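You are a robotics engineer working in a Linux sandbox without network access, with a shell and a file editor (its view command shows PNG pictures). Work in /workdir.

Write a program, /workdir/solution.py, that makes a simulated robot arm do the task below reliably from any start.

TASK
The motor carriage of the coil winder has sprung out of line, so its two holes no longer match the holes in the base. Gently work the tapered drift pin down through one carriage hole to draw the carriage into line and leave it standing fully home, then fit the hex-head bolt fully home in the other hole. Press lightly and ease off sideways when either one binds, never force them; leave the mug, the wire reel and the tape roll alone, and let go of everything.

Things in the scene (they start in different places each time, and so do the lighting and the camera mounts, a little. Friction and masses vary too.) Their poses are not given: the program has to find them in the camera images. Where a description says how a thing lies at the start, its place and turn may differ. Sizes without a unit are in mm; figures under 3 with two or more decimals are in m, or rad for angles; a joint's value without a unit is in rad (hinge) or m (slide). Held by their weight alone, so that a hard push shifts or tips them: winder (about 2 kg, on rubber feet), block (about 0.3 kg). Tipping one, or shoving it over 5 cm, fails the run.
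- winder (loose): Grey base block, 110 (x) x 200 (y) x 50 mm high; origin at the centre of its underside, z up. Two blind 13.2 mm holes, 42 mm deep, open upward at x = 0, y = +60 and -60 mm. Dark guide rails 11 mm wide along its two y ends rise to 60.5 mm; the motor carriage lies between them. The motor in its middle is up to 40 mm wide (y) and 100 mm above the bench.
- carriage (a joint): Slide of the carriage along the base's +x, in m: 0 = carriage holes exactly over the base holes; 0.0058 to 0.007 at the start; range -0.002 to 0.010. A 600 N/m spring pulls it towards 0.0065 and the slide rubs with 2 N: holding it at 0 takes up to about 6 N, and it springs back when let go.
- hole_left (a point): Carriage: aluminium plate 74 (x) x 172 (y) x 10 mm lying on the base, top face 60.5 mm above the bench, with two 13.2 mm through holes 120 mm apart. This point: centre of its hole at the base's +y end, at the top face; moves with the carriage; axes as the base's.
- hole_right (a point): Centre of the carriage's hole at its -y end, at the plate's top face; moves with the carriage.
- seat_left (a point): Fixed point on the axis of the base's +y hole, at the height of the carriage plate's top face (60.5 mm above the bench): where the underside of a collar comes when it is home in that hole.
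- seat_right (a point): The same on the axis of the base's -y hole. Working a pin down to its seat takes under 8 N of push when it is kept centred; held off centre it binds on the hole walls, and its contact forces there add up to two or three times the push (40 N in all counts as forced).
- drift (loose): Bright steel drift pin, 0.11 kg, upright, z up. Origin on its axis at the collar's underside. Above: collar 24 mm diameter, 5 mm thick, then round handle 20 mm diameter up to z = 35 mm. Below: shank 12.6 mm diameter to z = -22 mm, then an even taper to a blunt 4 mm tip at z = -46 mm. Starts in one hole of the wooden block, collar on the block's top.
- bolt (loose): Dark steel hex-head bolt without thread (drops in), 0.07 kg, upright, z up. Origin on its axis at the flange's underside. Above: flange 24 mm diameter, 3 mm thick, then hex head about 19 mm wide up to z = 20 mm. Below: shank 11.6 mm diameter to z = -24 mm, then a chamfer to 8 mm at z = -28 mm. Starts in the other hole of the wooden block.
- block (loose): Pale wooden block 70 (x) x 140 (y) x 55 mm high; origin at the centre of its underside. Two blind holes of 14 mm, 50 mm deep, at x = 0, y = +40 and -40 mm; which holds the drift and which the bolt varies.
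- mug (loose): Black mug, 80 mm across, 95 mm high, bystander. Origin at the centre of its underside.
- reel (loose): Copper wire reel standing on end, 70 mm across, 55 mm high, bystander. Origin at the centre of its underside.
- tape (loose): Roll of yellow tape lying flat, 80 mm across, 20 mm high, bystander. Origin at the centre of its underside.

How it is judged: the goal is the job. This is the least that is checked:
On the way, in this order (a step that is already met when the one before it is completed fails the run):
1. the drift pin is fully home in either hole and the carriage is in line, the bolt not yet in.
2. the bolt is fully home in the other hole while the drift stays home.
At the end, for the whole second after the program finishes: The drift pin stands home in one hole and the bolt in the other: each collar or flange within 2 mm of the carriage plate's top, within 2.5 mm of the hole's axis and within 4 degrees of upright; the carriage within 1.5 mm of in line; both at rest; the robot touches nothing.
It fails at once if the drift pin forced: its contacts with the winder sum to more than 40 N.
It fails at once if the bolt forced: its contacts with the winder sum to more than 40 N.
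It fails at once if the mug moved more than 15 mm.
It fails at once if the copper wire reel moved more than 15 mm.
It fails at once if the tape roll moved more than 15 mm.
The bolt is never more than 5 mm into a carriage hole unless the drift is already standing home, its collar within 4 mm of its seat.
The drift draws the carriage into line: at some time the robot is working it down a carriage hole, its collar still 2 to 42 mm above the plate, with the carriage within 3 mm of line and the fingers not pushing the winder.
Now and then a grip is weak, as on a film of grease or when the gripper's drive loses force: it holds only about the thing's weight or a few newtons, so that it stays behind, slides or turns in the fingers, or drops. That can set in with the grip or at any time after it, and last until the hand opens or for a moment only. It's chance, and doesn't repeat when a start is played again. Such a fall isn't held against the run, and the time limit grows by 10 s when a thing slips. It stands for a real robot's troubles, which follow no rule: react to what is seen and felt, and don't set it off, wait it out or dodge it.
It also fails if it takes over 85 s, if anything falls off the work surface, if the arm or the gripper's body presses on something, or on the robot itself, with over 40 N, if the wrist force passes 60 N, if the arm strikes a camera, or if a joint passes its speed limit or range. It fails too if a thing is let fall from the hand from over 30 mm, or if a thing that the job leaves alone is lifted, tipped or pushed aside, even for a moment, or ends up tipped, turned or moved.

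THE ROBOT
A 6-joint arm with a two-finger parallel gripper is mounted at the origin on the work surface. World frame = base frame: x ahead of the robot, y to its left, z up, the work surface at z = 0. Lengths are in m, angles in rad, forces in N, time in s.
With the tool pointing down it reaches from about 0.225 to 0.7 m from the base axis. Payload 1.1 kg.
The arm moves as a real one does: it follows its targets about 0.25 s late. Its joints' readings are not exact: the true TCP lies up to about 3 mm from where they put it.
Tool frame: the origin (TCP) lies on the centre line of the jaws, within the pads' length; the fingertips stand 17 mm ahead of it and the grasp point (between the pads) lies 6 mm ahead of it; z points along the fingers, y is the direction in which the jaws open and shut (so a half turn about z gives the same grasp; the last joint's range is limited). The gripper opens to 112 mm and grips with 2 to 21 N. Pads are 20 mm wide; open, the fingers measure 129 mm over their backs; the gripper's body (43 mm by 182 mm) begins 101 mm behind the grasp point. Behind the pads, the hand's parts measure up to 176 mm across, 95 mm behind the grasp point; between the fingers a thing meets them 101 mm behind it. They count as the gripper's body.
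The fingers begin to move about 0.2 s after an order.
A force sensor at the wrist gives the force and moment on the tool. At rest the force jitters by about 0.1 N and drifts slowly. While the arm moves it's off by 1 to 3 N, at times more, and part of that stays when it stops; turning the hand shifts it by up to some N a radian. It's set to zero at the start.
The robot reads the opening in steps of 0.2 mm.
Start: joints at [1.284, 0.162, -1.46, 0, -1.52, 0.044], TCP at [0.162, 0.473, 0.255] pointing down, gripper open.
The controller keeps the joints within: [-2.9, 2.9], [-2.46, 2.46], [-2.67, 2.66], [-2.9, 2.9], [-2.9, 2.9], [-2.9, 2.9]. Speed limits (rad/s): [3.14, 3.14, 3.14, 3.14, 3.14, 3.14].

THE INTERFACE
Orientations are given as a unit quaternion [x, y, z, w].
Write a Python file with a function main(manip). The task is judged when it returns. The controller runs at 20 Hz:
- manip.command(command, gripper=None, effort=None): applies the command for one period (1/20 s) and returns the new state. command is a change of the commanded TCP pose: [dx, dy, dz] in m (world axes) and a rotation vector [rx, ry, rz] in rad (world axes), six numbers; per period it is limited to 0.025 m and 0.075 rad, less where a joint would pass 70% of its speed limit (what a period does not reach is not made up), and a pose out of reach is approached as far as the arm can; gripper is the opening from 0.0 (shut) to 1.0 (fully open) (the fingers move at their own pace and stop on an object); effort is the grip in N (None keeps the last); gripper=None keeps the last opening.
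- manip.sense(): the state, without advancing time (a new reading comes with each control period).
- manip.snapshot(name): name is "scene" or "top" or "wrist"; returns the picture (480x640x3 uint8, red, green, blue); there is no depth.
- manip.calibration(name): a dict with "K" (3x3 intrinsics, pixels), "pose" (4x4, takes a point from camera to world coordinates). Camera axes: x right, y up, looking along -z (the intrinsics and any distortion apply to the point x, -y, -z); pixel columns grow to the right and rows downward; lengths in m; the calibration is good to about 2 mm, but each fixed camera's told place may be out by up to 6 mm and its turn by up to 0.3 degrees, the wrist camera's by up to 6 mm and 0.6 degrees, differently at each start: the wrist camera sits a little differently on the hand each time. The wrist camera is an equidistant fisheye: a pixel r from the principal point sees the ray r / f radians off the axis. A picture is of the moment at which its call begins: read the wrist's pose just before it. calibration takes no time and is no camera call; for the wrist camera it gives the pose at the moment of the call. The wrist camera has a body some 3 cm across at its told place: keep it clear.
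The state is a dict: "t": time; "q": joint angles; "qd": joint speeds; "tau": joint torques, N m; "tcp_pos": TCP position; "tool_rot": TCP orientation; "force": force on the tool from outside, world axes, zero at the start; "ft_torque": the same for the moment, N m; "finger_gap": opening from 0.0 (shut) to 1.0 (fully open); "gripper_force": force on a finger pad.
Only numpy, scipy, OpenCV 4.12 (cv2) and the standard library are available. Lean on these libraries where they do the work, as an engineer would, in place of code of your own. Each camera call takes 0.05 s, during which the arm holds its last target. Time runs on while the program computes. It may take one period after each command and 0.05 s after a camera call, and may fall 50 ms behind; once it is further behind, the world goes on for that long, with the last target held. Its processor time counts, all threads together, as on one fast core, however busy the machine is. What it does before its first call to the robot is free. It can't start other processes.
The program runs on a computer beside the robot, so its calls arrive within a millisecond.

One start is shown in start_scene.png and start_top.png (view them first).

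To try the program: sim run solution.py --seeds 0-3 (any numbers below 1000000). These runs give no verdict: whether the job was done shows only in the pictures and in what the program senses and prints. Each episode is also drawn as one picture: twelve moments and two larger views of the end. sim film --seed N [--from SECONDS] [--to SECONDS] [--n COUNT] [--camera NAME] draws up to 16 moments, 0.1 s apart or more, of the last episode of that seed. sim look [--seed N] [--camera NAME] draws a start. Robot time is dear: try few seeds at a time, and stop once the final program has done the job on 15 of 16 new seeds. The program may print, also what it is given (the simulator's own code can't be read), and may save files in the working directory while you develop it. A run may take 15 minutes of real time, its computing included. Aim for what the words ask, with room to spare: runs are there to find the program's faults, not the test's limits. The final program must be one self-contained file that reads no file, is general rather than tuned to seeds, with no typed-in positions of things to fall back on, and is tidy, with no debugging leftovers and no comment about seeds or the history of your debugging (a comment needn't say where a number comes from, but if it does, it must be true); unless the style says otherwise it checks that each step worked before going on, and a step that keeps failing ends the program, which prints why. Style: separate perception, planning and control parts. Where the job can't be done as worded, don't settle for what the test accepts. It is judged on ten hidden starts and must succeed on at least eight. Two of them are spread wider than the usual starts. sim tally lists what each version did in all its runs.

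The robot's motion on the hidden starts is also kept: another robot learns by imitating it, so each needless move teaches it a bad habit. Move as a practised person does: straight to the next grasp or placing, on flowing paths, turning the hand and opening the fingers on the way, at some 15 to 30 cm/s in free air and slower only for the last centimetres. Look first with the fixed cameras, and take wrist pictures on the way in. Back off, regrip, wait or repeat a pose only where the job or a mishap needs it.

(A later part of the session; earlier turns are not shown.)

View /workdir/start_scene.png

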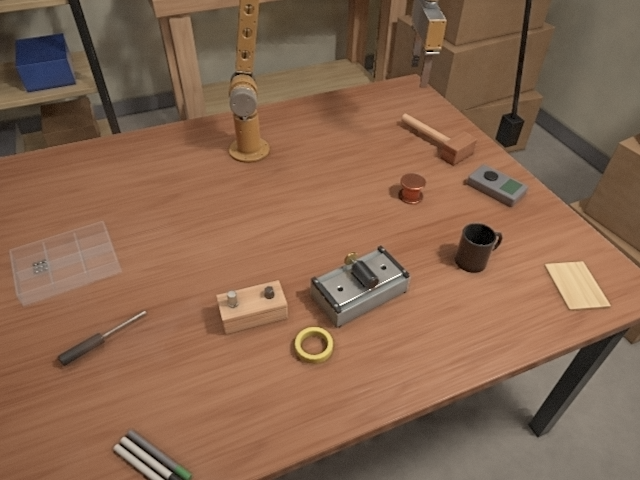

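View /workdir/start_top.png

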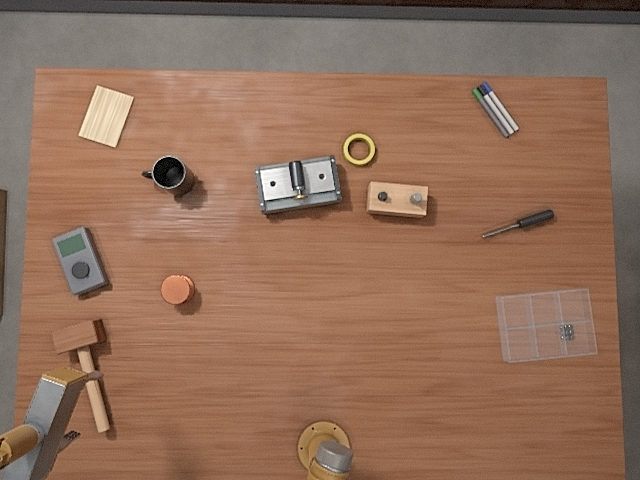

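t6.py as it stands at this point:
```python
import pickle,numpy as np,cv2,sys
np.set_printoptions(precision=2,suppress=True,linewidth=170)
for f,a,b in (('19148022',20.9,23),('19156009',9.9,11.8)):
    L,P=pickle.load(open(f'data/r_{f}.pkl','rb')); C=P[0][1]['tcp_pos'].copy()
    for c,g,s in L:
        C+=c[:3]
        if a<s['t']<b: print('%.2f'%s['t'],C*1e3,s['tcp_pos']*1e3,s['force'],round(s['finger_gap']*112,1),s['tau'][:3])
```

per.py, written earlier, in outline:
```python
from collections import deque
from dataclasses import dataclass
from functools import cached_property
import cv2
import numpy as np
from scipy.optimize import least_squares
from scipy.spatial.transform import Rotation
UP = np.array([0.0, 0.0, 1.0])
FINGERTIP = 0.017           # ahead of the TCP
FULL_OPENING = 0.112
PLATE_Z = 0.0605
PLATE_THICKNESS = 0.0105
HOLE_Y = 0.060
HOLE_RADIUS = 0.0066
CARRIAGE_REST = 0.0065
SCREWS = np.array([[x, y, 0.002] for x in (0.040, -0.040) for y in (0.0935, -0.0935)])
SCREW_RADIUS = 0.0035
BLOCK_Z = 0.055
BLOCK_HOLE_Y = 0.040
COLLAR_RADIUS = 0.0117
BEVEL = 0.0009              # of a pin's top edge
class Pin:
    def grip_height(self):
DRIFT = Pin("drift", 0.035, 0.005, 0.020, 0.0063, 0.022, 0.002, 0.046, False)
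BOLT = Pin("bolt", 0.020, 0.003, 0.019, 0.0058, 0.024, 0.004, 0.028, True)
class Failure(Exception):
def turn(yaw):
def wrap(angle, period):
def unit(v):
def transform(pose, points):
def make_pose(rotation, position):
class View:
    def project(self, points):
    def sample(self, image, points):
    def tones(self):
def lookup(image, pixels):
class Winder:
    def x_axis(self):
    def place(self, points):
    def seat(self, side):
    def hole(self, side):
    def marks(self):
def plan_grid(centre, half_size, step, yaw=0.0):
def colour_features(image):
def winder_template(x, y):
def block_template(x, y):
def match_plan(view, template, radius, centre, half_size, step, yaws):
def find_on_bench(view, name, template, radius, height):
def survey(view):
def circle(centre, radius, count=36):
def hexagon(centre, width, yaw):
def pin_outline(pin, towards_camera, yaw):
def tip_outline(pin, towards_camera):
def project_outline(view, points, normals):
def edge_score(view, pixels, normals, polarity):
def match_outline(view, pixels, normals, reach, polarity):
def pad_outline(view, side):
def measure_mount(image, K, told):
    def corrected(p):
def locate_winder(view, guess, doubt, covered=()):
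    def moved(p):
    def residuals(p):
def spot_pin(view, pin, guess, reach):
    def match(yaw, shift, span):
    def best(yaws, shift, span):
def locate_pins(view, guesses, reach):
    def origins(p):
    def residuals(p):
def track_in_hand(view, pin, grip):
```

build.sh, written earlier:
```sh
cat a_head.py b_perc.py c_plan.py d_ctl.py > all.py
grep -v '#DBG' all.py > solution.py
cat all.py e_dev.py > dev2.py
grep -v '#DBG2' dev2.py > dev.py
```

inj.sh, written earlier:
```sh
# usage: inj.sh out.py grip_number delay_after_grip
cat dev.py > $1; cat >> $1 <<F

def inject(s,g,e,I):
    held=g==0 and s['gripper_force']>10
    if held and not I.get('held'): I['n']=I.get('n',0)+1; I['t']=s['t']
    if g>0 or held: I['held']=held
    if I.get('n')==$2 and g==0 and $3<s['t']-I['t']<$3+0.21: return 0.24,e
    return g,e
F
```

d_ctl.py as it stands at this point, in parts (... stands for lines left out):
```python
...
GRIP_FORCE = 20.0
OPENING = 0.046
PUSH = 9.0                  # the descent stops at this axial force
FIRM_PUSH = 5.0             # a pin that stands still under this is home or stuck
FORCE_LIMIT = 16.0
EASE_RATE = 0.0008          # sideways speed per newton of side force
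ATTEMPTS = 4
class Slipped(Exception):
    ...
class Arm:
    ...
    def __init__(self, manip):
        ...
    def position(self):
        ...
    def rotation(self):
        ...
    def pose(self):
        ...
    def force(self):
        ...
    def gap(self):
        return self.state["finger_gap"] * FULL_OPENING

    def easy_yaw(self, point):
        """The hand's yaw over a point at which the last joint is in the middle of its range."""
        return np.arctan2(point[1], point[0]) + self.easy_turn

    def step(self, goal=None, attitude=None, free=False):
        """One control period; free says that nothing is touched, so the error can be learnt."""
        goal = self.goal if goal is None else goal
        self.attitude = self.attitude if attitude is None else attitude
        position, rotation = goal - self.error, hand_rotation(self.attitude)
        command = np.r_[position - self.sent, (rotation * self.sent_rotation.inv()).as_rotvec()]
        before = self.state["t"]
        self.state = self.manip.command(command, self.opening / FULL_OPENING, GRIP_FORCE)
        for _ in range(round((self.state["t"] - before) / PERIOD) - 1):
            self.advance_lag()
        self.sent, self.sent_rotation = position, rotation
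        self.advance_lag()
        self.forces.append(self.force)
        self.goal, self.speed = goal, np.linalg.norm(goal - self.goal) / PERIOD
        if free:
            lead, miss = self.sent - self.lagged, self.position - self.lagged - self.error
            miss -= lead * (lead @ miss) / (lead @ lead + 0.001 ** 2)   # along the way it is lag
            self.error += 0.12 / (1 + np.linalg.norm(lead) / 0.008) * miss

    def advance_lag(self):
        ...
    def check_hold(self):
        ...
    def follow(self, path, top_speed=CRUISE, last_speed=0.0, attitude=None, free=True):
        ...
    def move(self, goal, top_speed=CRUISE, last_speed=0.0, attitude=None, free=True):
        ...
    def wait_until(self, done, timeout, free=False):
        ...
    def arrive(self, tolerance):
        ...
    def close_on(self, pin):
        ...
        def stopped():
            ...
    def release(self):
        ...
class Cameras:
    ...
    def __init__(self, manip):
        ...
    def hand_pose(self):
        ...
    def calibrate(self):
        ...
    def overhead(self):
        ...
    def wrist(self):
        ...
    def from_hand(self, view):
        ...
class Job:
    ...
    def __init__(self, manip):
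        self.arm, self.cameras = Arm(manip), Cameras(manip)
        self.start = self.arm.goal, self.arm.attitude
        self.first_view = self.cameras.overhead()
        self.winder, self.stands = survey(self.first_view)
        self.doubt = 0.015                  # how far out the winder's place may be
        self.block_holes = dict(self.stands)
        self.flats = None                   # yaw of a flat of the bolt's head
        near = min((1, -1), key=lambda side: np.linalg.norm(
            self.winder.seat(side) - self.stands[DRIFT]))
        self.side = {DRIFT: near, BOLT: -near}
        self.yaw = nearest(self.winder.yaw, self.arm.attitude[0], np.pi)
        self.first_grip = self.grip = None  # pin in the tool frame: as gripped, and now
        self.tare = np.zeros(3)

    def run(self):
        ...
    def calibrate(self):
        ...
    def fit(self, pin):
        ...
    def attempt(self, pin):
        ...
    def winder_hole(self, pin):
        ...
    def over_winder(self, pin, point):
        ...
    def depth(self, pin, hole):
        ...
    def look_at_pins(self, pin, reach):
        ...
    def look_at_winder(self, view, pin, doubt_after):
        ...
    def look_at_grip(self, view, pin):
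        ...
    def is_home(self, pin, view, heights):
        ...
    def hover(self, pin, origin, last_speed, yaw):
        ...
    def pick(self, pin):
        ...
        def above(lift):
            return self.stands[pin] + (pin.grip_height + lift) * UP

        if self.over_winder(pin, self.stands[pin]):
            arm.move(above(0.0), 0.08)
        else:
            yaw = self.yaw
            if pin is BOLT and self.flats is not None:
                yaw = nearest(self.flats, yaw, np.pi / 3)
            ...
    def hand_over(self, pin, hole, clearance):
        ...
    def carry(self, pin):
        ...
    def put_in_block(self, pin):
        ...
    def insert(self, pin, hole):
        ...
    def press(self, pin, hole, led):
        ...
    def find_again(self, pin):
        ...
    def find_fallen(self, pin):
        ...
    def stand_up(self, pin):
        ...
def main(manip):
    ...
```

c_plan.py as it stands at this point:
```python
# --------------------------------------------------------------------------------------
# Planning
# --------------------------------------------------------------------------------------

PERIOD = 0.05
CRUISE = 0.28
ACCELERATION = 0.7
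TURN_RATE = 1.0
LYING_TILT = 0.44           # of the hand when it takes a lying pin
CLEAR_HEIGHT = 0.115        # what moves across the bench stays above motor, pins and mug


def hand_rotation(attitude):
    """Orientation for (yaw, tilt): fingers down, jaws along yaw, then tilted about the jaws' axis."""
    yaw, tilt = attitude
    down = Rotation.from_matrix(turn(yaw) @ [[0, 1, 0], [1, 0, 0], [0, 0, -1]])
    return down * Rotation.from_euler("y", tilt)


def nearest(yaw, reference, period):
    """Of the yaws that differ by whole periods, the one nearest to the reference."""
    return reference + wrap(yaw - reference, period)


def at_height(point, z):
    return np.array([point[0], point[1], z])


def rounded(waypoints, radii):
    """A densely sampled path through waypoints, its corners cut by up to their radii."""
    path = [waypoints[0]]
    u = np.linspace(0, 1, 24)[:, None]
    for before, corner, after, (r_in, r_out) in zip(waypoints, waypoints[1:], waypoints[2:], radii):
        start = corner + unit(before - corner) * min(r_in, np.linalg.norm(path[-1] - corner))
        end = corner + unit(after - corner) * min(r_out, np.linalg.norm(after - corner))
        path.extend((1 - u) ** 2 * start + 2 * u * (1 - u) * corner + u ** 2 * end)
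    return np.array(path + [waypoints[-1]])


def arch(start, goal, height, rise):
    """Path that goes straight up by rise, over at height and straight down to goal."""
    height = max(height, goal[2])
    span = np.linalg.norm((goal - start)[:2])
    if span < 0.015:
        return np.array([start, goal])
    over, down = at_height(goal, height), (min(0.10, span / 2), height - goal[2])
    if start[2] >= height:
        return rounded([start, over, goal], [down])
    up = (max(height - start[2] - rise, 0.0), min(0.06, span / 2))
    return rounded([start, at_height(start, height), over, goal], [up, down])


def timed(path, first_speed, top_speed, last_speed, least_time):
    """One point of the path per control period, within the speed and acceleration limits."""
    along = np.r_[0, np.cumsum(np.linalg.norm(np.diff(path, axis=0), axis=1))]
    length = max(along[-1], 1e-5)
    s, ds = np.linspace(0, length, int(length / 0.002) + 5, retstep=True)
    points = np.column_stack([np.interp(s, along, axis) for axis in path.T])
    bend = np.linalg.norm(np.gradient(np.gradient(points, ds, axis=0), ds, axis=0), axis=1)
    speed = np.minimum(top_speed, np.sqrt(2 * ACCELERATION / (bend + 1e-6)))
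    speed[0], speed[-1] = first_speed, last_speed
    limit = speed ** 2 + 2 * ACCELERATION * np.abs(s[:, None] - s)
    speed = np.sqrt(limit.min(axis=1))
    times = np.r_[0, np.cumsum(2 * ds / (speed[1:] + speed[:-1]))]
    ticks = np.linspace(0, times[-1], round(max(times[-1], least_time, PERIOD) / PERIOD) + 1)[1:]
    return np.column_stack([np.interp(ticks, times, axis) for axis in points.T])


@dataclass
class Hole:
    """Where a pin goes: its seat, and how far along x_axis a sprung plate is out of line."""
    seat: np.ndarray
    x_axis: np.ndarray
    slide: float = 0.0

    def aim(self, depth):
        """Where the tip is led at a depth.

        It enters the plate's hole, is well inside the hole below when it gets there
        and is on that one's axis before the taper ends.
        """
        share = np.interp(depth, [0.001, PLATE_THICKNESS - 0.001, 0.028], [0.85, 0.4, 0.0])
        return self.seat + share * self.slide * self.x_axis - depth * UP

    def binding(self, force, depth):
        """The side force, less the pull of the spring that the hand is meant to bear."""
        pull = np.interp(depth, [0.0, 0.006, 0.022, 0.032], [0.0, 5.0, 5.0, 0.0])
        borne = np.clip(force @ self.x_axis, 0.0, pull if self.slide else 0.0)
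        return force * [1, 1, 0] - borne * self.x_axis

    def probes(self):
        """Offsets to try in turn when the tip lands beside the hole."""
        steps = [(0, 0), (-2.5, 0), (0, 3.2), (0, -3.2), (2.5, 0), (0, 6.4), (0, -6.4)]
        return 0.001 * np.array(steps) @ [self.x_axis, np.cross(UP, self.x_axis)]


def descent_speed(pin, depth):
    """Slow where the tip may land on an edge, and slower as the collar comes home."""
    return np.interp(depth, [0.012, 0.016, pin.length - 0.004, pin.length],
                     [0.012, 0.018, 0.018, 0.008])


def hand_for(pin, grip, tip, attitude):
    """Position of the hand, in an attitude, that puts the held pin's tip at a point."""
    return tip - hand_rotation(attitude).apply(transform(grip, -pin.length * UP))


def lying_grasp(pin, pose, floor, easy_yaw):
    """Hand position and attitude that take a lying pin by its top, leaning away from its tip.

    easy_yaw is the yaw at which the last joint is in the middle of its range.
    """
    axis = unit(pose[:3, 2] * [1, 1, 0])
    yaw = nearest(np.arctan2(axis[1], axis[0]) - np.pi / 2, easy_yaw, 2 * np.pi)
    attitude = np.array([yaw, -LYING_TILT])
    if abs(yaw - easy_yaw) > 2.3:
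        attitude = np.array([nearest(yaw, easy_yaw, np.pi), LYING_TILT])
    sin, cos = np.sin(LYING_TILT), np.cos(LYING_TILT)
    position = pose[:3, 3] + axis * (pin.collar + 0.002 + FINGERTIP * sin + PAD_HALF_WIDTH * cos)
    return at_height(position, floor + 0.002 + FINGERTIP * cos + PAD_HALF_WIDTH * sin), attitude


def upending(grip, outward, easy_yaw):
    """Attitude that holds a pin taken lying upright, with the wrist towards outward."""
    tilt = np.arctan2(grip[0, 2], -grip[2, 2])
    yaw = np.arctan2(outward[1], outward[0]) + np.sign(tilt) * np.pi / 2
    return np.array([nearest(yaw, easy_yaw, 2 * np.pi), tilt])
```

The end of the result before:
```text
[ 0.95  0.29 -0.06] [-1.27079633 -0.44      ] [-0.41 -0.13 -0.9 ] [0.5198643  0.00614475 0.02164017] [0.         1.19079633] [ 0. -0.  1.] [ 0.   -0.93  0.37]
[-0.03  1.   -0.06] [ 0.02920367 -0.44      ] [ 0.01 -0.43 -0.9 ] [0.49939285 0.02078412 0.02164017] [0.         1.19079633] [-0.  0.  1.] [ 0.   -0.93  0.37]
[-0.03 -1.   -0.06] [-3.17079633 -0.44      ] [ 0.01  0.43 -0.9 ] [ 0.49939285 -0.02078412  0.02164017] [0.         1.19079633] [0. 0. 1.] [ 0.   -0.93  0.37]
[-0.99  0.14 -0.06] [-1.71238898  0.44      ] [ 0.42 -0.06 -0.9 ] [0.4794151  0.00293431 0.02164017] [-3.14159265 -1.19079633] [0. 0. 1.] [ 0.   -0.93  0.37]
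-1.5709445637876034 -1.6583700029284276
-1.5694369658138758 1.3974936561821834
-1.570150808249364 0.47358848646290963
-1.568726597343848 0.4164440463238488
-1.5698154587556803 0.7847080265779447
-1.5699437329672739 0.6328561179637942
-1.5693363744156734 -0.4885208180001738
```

```bash
cd /workdir; python3 - <<'E'
def rep(s,a,b):
    assert s.count(a)==1,(s.count(a),a); return s.replace(a,b)
s=open('d_ctl.py').read()
a=s.index('        near = min((1, -1)'); b=s.index('        self.first_grip = self.grip = None')
s=s[:a]+'''        self.yaw = self.arm.reachable_yaw(self.winder.yaw, self.arm.attitude[0], np.pi,
                                          [self.winder.centre, *self.stands.values()])
        side = drift_side(self.winder, self.yaw)
        self.side = {DRIFT: side, BOLT: -side}
'''+s[b:]
s=rep(s,'''    def step(self''','''    def reachable_yaw(self, yaw, reference, period, points):
        """Of like yaws, the nearest to reference that the last joint allows at all points."""
        options = nearest(yaw, reference, period) + period * np.array([0, -1, 1])
        return min(options, key=lambda option: (
            any(abs(option - self.easy_yaw(point)) > 2.75 for point in points),
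            abs(option - reference)))

    def step(self''')
s=rep(s,"yaw = nearest(self.flats, yaw, np.pi / 3)","yaw = arm.reachable_yaw(self.flats, yaw, np.pi / 3,\n                                        [self.stands[pin], self.winder.centre])")
open('d_ctl.py','w').write(s)
s=open('c_plan.py').read()
s=rep(s,'''def at_height''','''def drift_side(winder, yaw):
    """The hole for the drift: the one from which the wrist camera overlooks the whole winder."""
    return -1 if np.cos(yaw - winder.yaw) > 0 else 1


def at_height''')
open('c_plan.py','w').write(s)
E
sh build.sh; sh inj.sh i1.py 1 0.9; sh inj.sh i2.py 2 0.8; sim run i1.py --seeds 20-21; sim run i2.py --seeds 22-23
```

```text
seed 20: stopped at 52.04 s: the force at the wrist passed 60 N (52.04 s, 1.47 s of it while the program computed)
  peaks (forces smoothed over 0.04 s; joint_speed as a share of its limit): {'wrist_N': 60.33, 'joint_speed': 0.47}
  printed:
       bolt [ 427.4 -330.4   55.6] 42
       drift [ 414.7 -251.1   55.6] 0
       bolt [ 427.5 -330.2   56. ] 42
       drift [ 415.1 -251.    56. ] 0
    drift grip 4.8333 [ 0.89 -0.34 24.36] 19.7
       slide 0.0 score 0.60 vs 0.60
    The drift slipped from the fingers.
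    The drift has fallen.
       change 0.41 (373, 259)
       lying [ 448.1 -133.    12.7] 75 0.59
       lying grip [-16.6   0.2  18.7] [ 0.93  0.   -0.37] 19.7 [ 0.06  0.36 -1.89 -0.48 -1.08 -0.98]
       upended [-1.03  0.46 -1.55  0.94 -1.77 -2.2 ]
       stop 27.83 d 45.94 [-1.2 -0.8  5.1] ease [ 0.   -0.02] off [0.99 0.13 0.06]
       bolt [ 427.2 -329.5   56. ] 42
       drift [ 415.2 -250.4   56. ] 0
       bolt [ 427.1 -329.3   56.2] 42
       drift [ 415.4 -250.1   56.2] 0
    drift grip 32.8333 [ 1.37 -0.48 25.43] 19.7
       slide 0.0 score 0.58 vs 0.58
       slide 0.0 score 0.55 vs 0.55
       winder [464.46  51.08  60.87] 0.121 6.51
       slide 0.5 score 0.51 vs 0.51
       winder [464.42  51.18  60.93] 0.1203 6.45
       stop 39.08 d 44.99 [-0.2  0.   5.6] ease [2.77 2.57] off [0.61 1.32 1.01]
    The drift has fallen.
       change 0.23 (327, 247)
       lying [461.  -32.9  12.9] 181 0.47
seed 21: ran (37.94 s, 0.79 s of it while the program computed)
  peaks (forces smoothed over 0.04 s; joint_speed as a share of its limit): {'wrist_N': 6.82, 'joint_speed': 0.3}
  printed:
       bolt [ 519.4 -218.2   55.4] 50
       drift [ 490.7 -143.3   55.4] 0
       bolt [ 519.3 -218.3   55.8] 46
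       drift [ 490.4 -143.6   55.8] 0
    drift grip 4.55 [ 0.41 -0.09 24.41] 19.7
       slide 0.5 score 0.63 vs 0.63
    The drift slipped from the fingers.
    The drift has fallen.
       change 0.47 (328, 252)
       lying [497.5 -18.4  12.5] 89 0.6
       lying grip [-16.9   0.1  18.5] [ 0.93  0.   -0.37] 19.7 [ 0.29  0.42 -1.81 -0.48 -1.1  -1.01]
       upended [-0.75  0.51 -1.48  0.96 -1.77 -2.16]
       stop 23.64 d 0.29 [-0.6 -0.9  6.6] ease [-0. -0.] off [ 0.7   0.85 45.71]
       slide 1.0 score 0.57 vs 0.57
       stop 25.54 d 0.32 [-0.3 -1.   7.1] ease [-0.   -0.01] off [ 1.08  1.15 45.68]
       slide 1.0 score 0.56 vs 0.56
       stop 27.44 d 0.29 [-0.6 -0.8  6.6] ease [-0.01 -0.02] off [ 0.69  0.78 45.71]
       slide 1.0 score 0.57 vs 0.57
       stop 29.44 d 0.30 [-0.2 -0.7  6.4] ease [-0.02 -0.02] off [ 0.38  0.19 45.7 ]
       slide 1.0 score 0.57 vs 0.57
       stop 31.34 d 0.33 [-0.8 -0.4  6.6] ease [0. 0.] off [ 0.62  0.49 45.67]
       slide 1.0 score 0.57 vs 0.57
       stop 33.49 d 0.61 [-0.6  0.2  7.8] ease [0. 0.] off [ 1.06  0.69 45.39]
       slide 1.0 score 0.57 vs 0.57
       stop 35.84 d 0.75 [-0.7 -0.6  6.4] ease [-0. -0.] off [ 0.3   0.37 45.25]
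       slide 1.0 score 0.56 vs 0.56
    Stopped: the drift does not go back into the block.
    data/r_19389432.pkl
seed 20 drawn, picture: /workdir/pics/film_26_20.png
seed 21 drawn, picture: /workdir/pics/film_26_21.png
2 run
seed 22: stopped at 29.77 s: the force at the wrist passed 60 N (29.77 s, 0.49 s of it while the program computed)
  peaks (forces smoothed over 0.04 s; joint_speed as a share of its limit): {'wrist_N': 60.02, 'joint_speed': 0.35}
  printed:
       bolt [ 616.  -183.9   54.6] 10
       drift [ 587.9 -258.6   54.6] 0
       bolt [ 615.6 -183.5   55.4] 10
       drift [ 587.6 -258.8   55.4] 0
    drift grip 5.075 [-0.65 -0.24 24.35] 19.7
       slide -0.5 score 0.68 vs 0.68
       slide -0.5 score 0.65 vs 0.65
       winder [577.6   27.06  62.16] 0.2417 6.32
       slide -0.5 score 0.58 vs 0.58
       winder [577.62  26.9   61.8 ] 0.2426 6.47
       stop 11.47 d 46.78 [-1.7  1.2  5.6] ease [1.7  0.02] off [ 0.19 -0.62 -0.78]
       in hole [-0.   1.7] 0.47
       carriage 0.0009547360536163877
       bolt [ 614.8 -184.    55.4] 10
       bolt [ 614.9 -184.3   55.4] 6
    bolt grip 14.525 [-0.31 -0.17 22.28] 18.5
       slide 0.0 score 0.73 vs 0.73
    The bolt slipped from the fingers.
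    The bolt has fallen.
       change 0.49 (370, 191)
       lying [638.1 -81.2  12.1] 27 0.65
seed 23: ran (50.63 s, 0.48 s of it while the program computed)
  peaks (forces smoothed over 0.04 s; joint_speed as a share of its limit): {'wrist_N': 8.89, 'joint_speed': 0.3}
  printed:
       bolt [ 479.8 -215.    54.2] 38
       drift [ 494.3 -293.3   54.2] 0
       bolt [ 479.6 -214.1   54.6] 42
       drift [ 494.  -293.    54.6] 0
    drift grip 5.05 [ 0.77 -0.65 24.32] 19.7
       slide 0.0 score 0.65 vs 0.65
       slide 0.0 score 0.59 vs 0.59
       winder [496.27 103.26  59.82] 6.0465 6.51
       slide 0.0 score 0.58 vs 0.58
       winder [496.44 103.48  59.76] 6.0477 6.73
       stop 11.70 d 45.61 [-0.8  1.6  6.2] ease [1.52 2.58] off [0.13 0.8  0.39]
       in hole [ 0.5 -1.5] 0.52
       carriage 0.0009679451011327805
       bolt [ 479.7 -212.6   54.6] 38
       bolt [ 479.  -212.5   54.6] 38
    bolt grip 15.15 [ 0.67 -0.9  22.29] 18.5
       slide 0.0 score 0.74 vs 0.74
    The bolt slipped from the fingers.
    The bolt has fallen.
       change 0.43 (362, 243)
       lying [495.8 -77.2  11.3] 82 0.67
       lying grip [-15.1   0.1  17.8] [ 0.94  0.   -0.34] 18.5 [ 0.17  0.44 -1.79 -0.48 -1.1  -1.01]
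       upended [-0.89  0.6  -1.45  0.98 -1.76 -2.21]
       stop 32.93 d -2.04 [-0.7 -0.9  5.1] ease [-0. -0.] off [ 1.   -0.19 30.04]
       slide 1.0 score 0.59 vs 0.59
       stop 37.83 d 25.46 [-1.9  0.4  9. ] ease [-0.65 -0.08] off [ 1.28 -0.    2.54]
       bolt [ 477.2 -213.8   54.6] 18
       bolt [ 477.3 -213.7   54.6] 18
    bolt grip 42.5333 [ 1.28 -0.82 22.98] 18.5
       slide 0.5 score 0.69 vs 0.69
       slide -1.0 score 0.63 vs 0.63
       slide -1.0 score 0.66 vs 0.66
       winder [497.61 103.31  60.18] 6.0478 1.06
       stop 48.08 d 27.77 [-0.7  1.8  5. ] ease [-0.08  0.25] off [-0.56 -0.31  0.23]
       in hole [0.1 0. ] 0.82
    Done: the drift and the bolt are home and the carriage is in line.
    data/r_19469601.pkl
seed 22 drawn, picture: /workdir/pics/film_28_22.png
seed 23 drawn, picture: /workdir/pics/film_28_23.png
2 run
```

```bash
cd /workdir; cat > t6.py <<'E'
import pickle,numpy as np,cv2,sys
L,P=pickle.load(open(f'data/r_19389432.pkl','rb'))
print([(p[0],round(p[1]['t'],1)) for p in P])
cv2.imwrite('m.png',np.vstack([np.hstack([P[i][3][:,:,::-1] for i in r]) for r in((6,7,8),(9,10,11))]))
E
python3 t6.py; sim film --seed 20 --from 38.5 --to 41.5 --n 6 --camera wrist
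```

View /workdir/m.png

View /workdir/pics/film_28_22.png

View /workdir/pics/film_26_20.png

```text
[('top', 0.0), ('wrist', 0.1), ('wrist', 3.0), ('wrist', 3.4), ('wrist', 4.5), ('wrist', 5.0), ('wrist', 7.6), ('top', 11.1), ('wrist', 14.4), ('wrist', 24.4), ('wrist', 26.3), ('wrist', 28.2), ('wrist', 30.2), ('wrist', 32.1), ('wrist', 34.3), ('wrist', 36.6)]
picture: /workdir/pics/part_1_20.png
```

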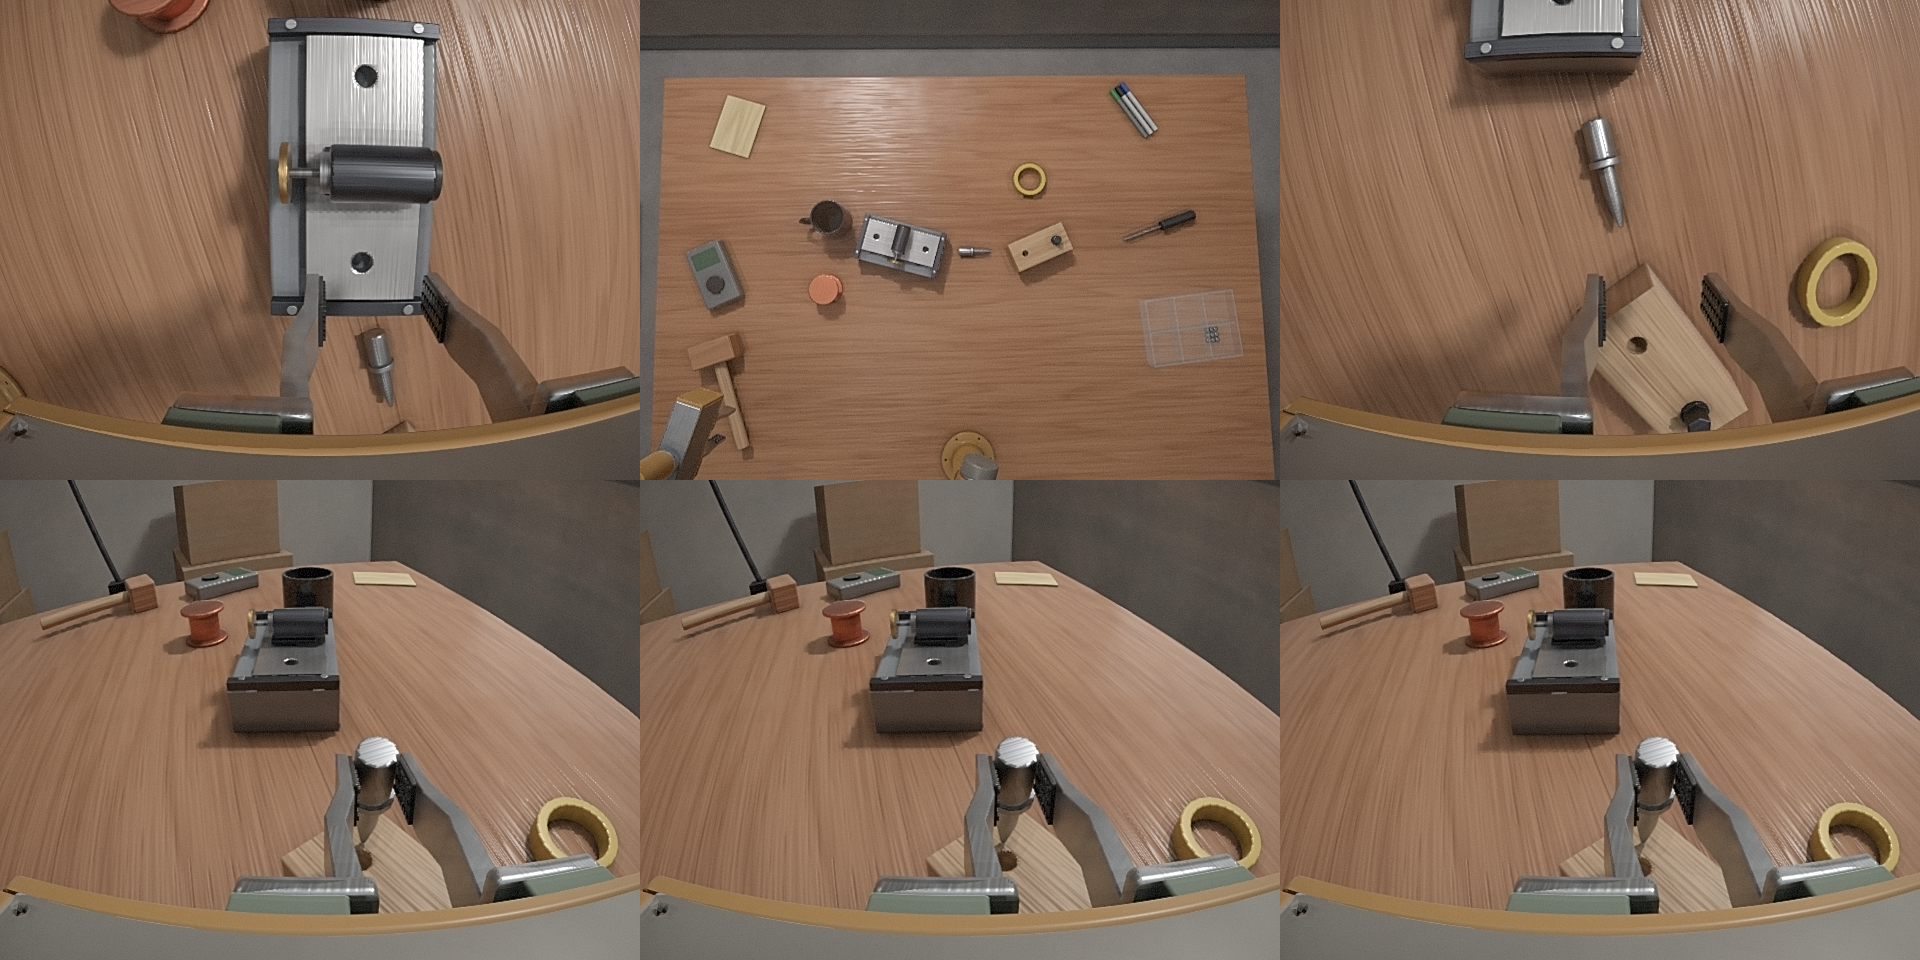

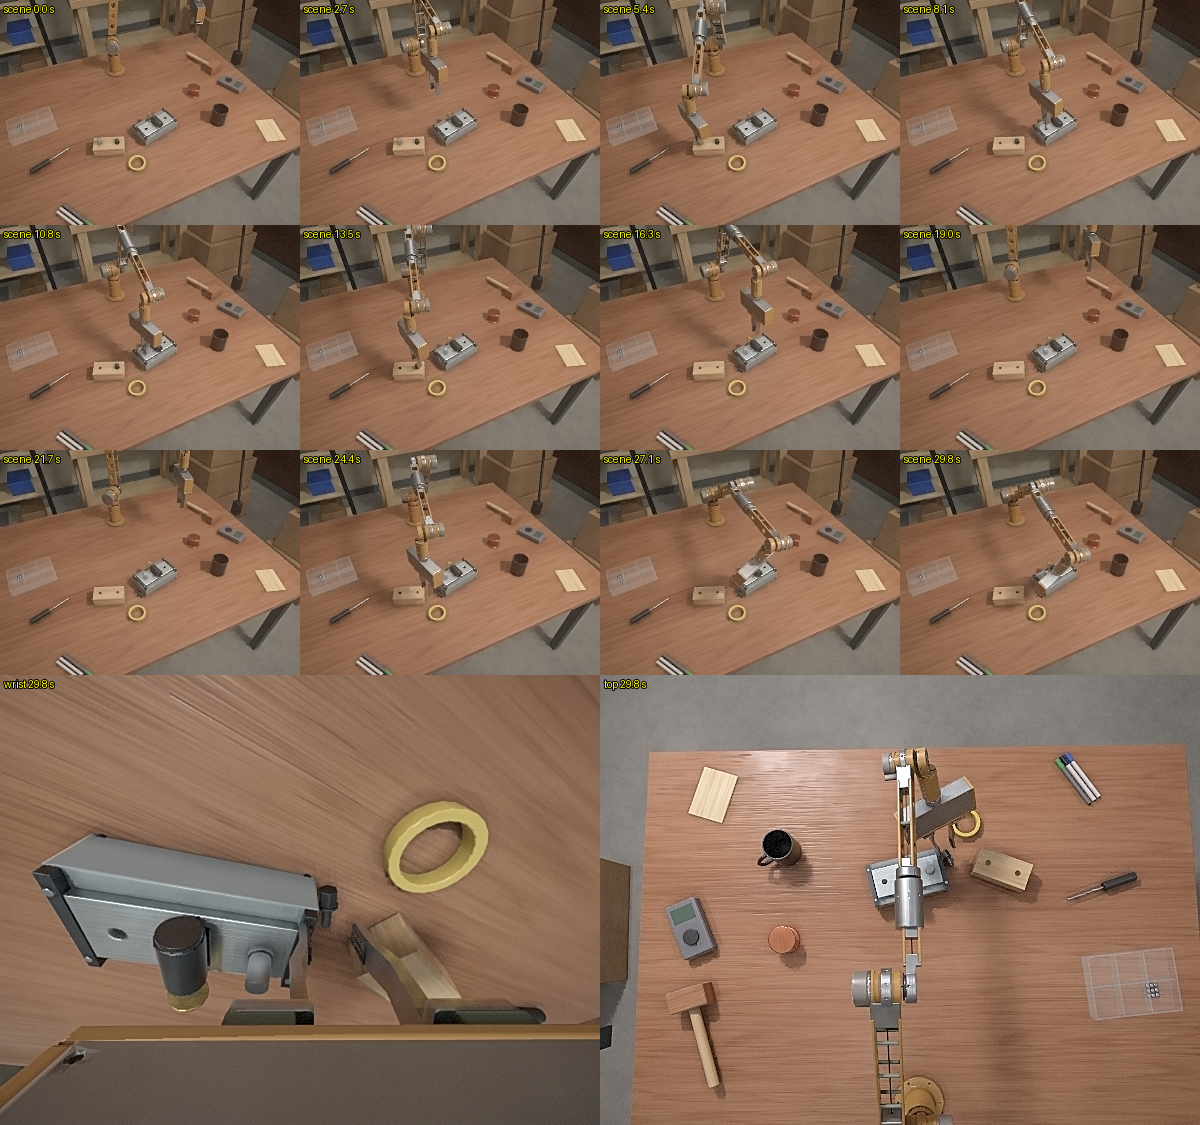

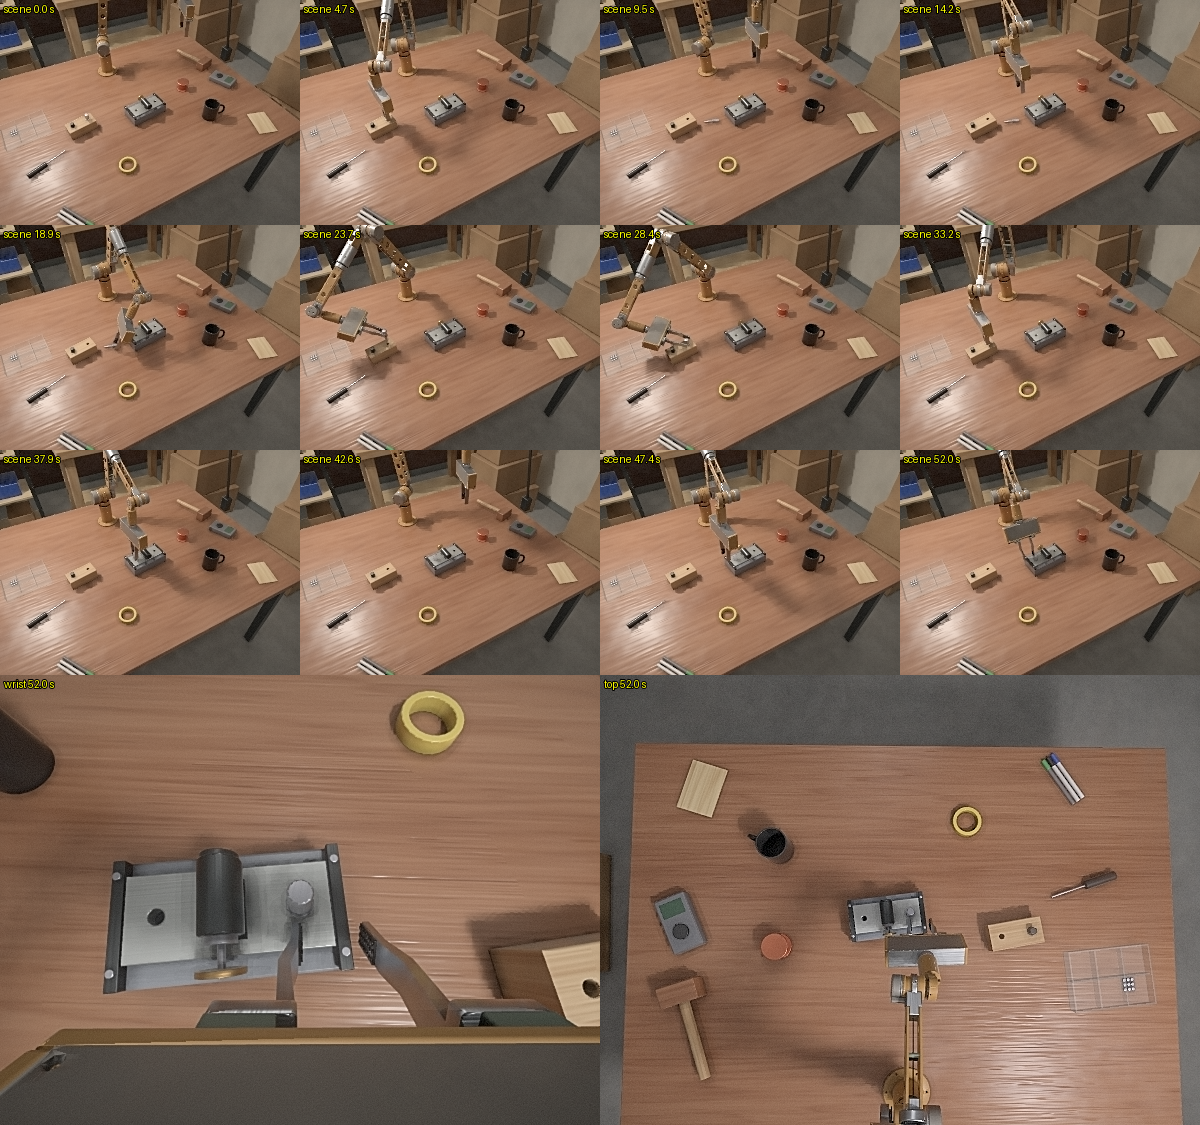

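```bash
cd /workdir; grep -v '#DBG' all.py > per.py; cat > t11.py <<'E'
from per import *
import per,pickle,time
np.set_printoptions(precision=2,suppress=True,linewidth=190)
def T(s): return make_pose(Rotation.from_quat(s['tool_rot']).as_matrix(),s['tcp_pos'])
D=[]
for f in '19151995 19148022 19143422 19156009 19469601 18589607 18592730 18642579 18647045'.split():
    L,P=pickle.load(open(f'data/r_{f}.pkl','rb')); old=f[1]=='8'; w=P[0 if old else 1]; K=w[2]['K']
    X=measure_mount(w[3],K,np.linalg.inv(T(w[1]))@w[2]['pose'])
    V=lambda i:View(P[i][3],K,T(P[i][1])@X,True)
    g=P[4][1]['tcp_pos']-.025*UP
    D+=[('look1',V(2),g),('look2',V(3),g),('grip',V(4),g)]
    if not old: D.append(('home',V(8),at_height(P[8][1]['tcp_pos'],.061)))
def mk(sat,tw):
  def es(view,px,n,pol):
    def c(n):
        st=lookup(view.tones,px+n)-lookup(view.tones,px-n); return np.tanh(np.hypot(st.mean(-1),1.5*(st[...,0]-st[...,2]))/sat)
    return (c(n)-tw*c(n[:,::-1]*[1,-1])).mean(1)
  return es
for sat,tw in((.35,0),(.2,0),(.35,1),(.2,1),(.12,1),(.2,.5)):
    es=mk(sat,tw); R={}
    for k,v,g in D:
        pts,n=pin_outline(DRIFT,v.pose[:3,3]-g,0); px,n=project_outline(v,pts+g,n)
        a=np.arange(-25,25.1,1); S=np.stack(np.meshgrid(a,a),-1).reshape(-1,2); sc=es(v,px+S[:,None],n,0)
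        b=S[sc.argmax()]; R.setdefault(k,[]).append((sc.max(),sc[np.linalg.norm(S-b,axis=1)>5].max(),(sc.max()-sc[np.linalg.norm(S-b,axis=1)>5].max())/sc.std()))
    print(sat,tw,{k:(np.min(r,0)[0].round(2).item(),np.max(r,0)[1].round(2).item(),np.min(r,0)[2].round(2).item(),np.mean(r,0)[2].round(2).item()) for k,r in R.items()})
L,P=pickle.load(open('data/r_19389432.pkl','rb')); w=P[1];K=w[2]['K']; X=measure_mount(w[3],K,np.linalg.inv(T(w[1]))@w[2]['pose'])
O=[]
for i in(8,9):
    v=View(P[i][3],K,T(P[i][1])@X,True); o=cv2.resize(v.image,None,fx=4,fy=4,interpolation=cv2.INTER_CUBIC)
    pts=[circle(np.array([.4904,-.1436,.0558]),.007)[0]]
    if i==8: pose=locate_lying(v,DRIFT,np.array([.4975,-.0184,.0125])); pts.append(lying_outline(DRIFT,pose)[0])
    else:
        a=np.array([.93,0,-.37]); G=make_pose(np.c_[np.cross([0,1,0],a),[0,1,0],a],[-.0169,0,.0185])
        pts+=[transform(T(P[i][1])@G,circle(z*UP,r)[0]) for z,r in((.035,.01),(0,.012),(-.046,.002))]
    for q in v.project(np.vstack(pts)): cv2.circle(o,tuple(np.int32(q*4+2)),1,(0,255,0),-1)
    O.append(o[400:1700,1100:1800,::-1])
cv2.imwrite('m.png',np.hstack(O))
E
python3 t11.py
```

View /workdir/m.png

```text
0.35 0 {'look1': (0.46000000834465027, 0.550000011920929, 0.23000000417232513, 2.5199999809265137), 'look2': (0.550000011920929, 0.38999998569488525, 3.130000114440918, 3.619999885559082), 'grip': (0.5400000214576721, 0.5299999713897705, 1.7000000476837158, 2.4800000190734863), 'home': (0.4300000071525574, 0.5, 0.7599999904632568, 2.1500000953674316)}
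0.2 0 {'look1': (0.6700000166893005, 0.6700000166893005, 0.6800000071525574, 2.359999895095825), 'look2': (0.7699999809265137, 0.5600000023841858, 2.7300000190734863, 3.240000009536743), 'grip': (0.7300000190734863, 0.7300000190734863, 1.0399999618530273, 1.9800000190734863), 'home': (0.6200000047683716, 0.6600000262260437, 0.6700000166893005, 2.1500000953674316)}
0.35 1 {'look1': (0.30000001192092896, 0.27000001072883606, 1.8799999952316284, 2.9200000762939453), 'look2': (0.3799999952316284, 0.25999999046325684, 2.140000104904175, 2.940000057220459), 'grip': (0.3100000023841858, 0.3199999928474426, 0.1899999976158142, 2.109999895095825), 'home': (0.25, 0.25999999046325684, 1.399999976158142, 2.490000009536743)}
0.2 1 {'look1': (0.41999998688697815, 0.3499999940395355, 1.8300000429153442, 2.6500000953674316), 'look2': (0.4699999988079071, 0.4399999976158142, 0.6000000238418579, 2.4600000381469727), 'grip': (0.38999998569488525, 0.36000001430511475, 0.5299999713897705, 1.809999942779541), 'home': (0.33000001311302185, 0.30000001192092896, 1.0800000429153442, 2.1700000762939453)}
0.12 1 {'look1': (0.46000000834465027, 0.3499999940395355, 1.6699999570846558, 2.1500000953674316), 'look2': (0.46000000834465027, 0.4699999988079071, 0.17000000178813934, 1.75), 'grip': (0.4099999964237213, 0.3499999940395355, 0.8100000023841858, 1.5299999713897705), 'home': (0.3700000047683716, 0.3499999940395355, 0.6899999976158142, 1.5399999618530273)}
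0.2 0.5 {'look1': (0.5400000214576721, 0.5, 1.4800000190734863, 2.680000066757202), 'look2': (0.6299999952316284, 0.4399999976158142, 2.299999952316284, 2.940000057220459), 'grip': (0.5400000214576721, 0.5199999809265137, 1.0299999713897705, 2.069999933242798), 'home': (0.46000000834465027, 0.47999998927116394, 0.9399999976158142, 2.359999895095825)}
```

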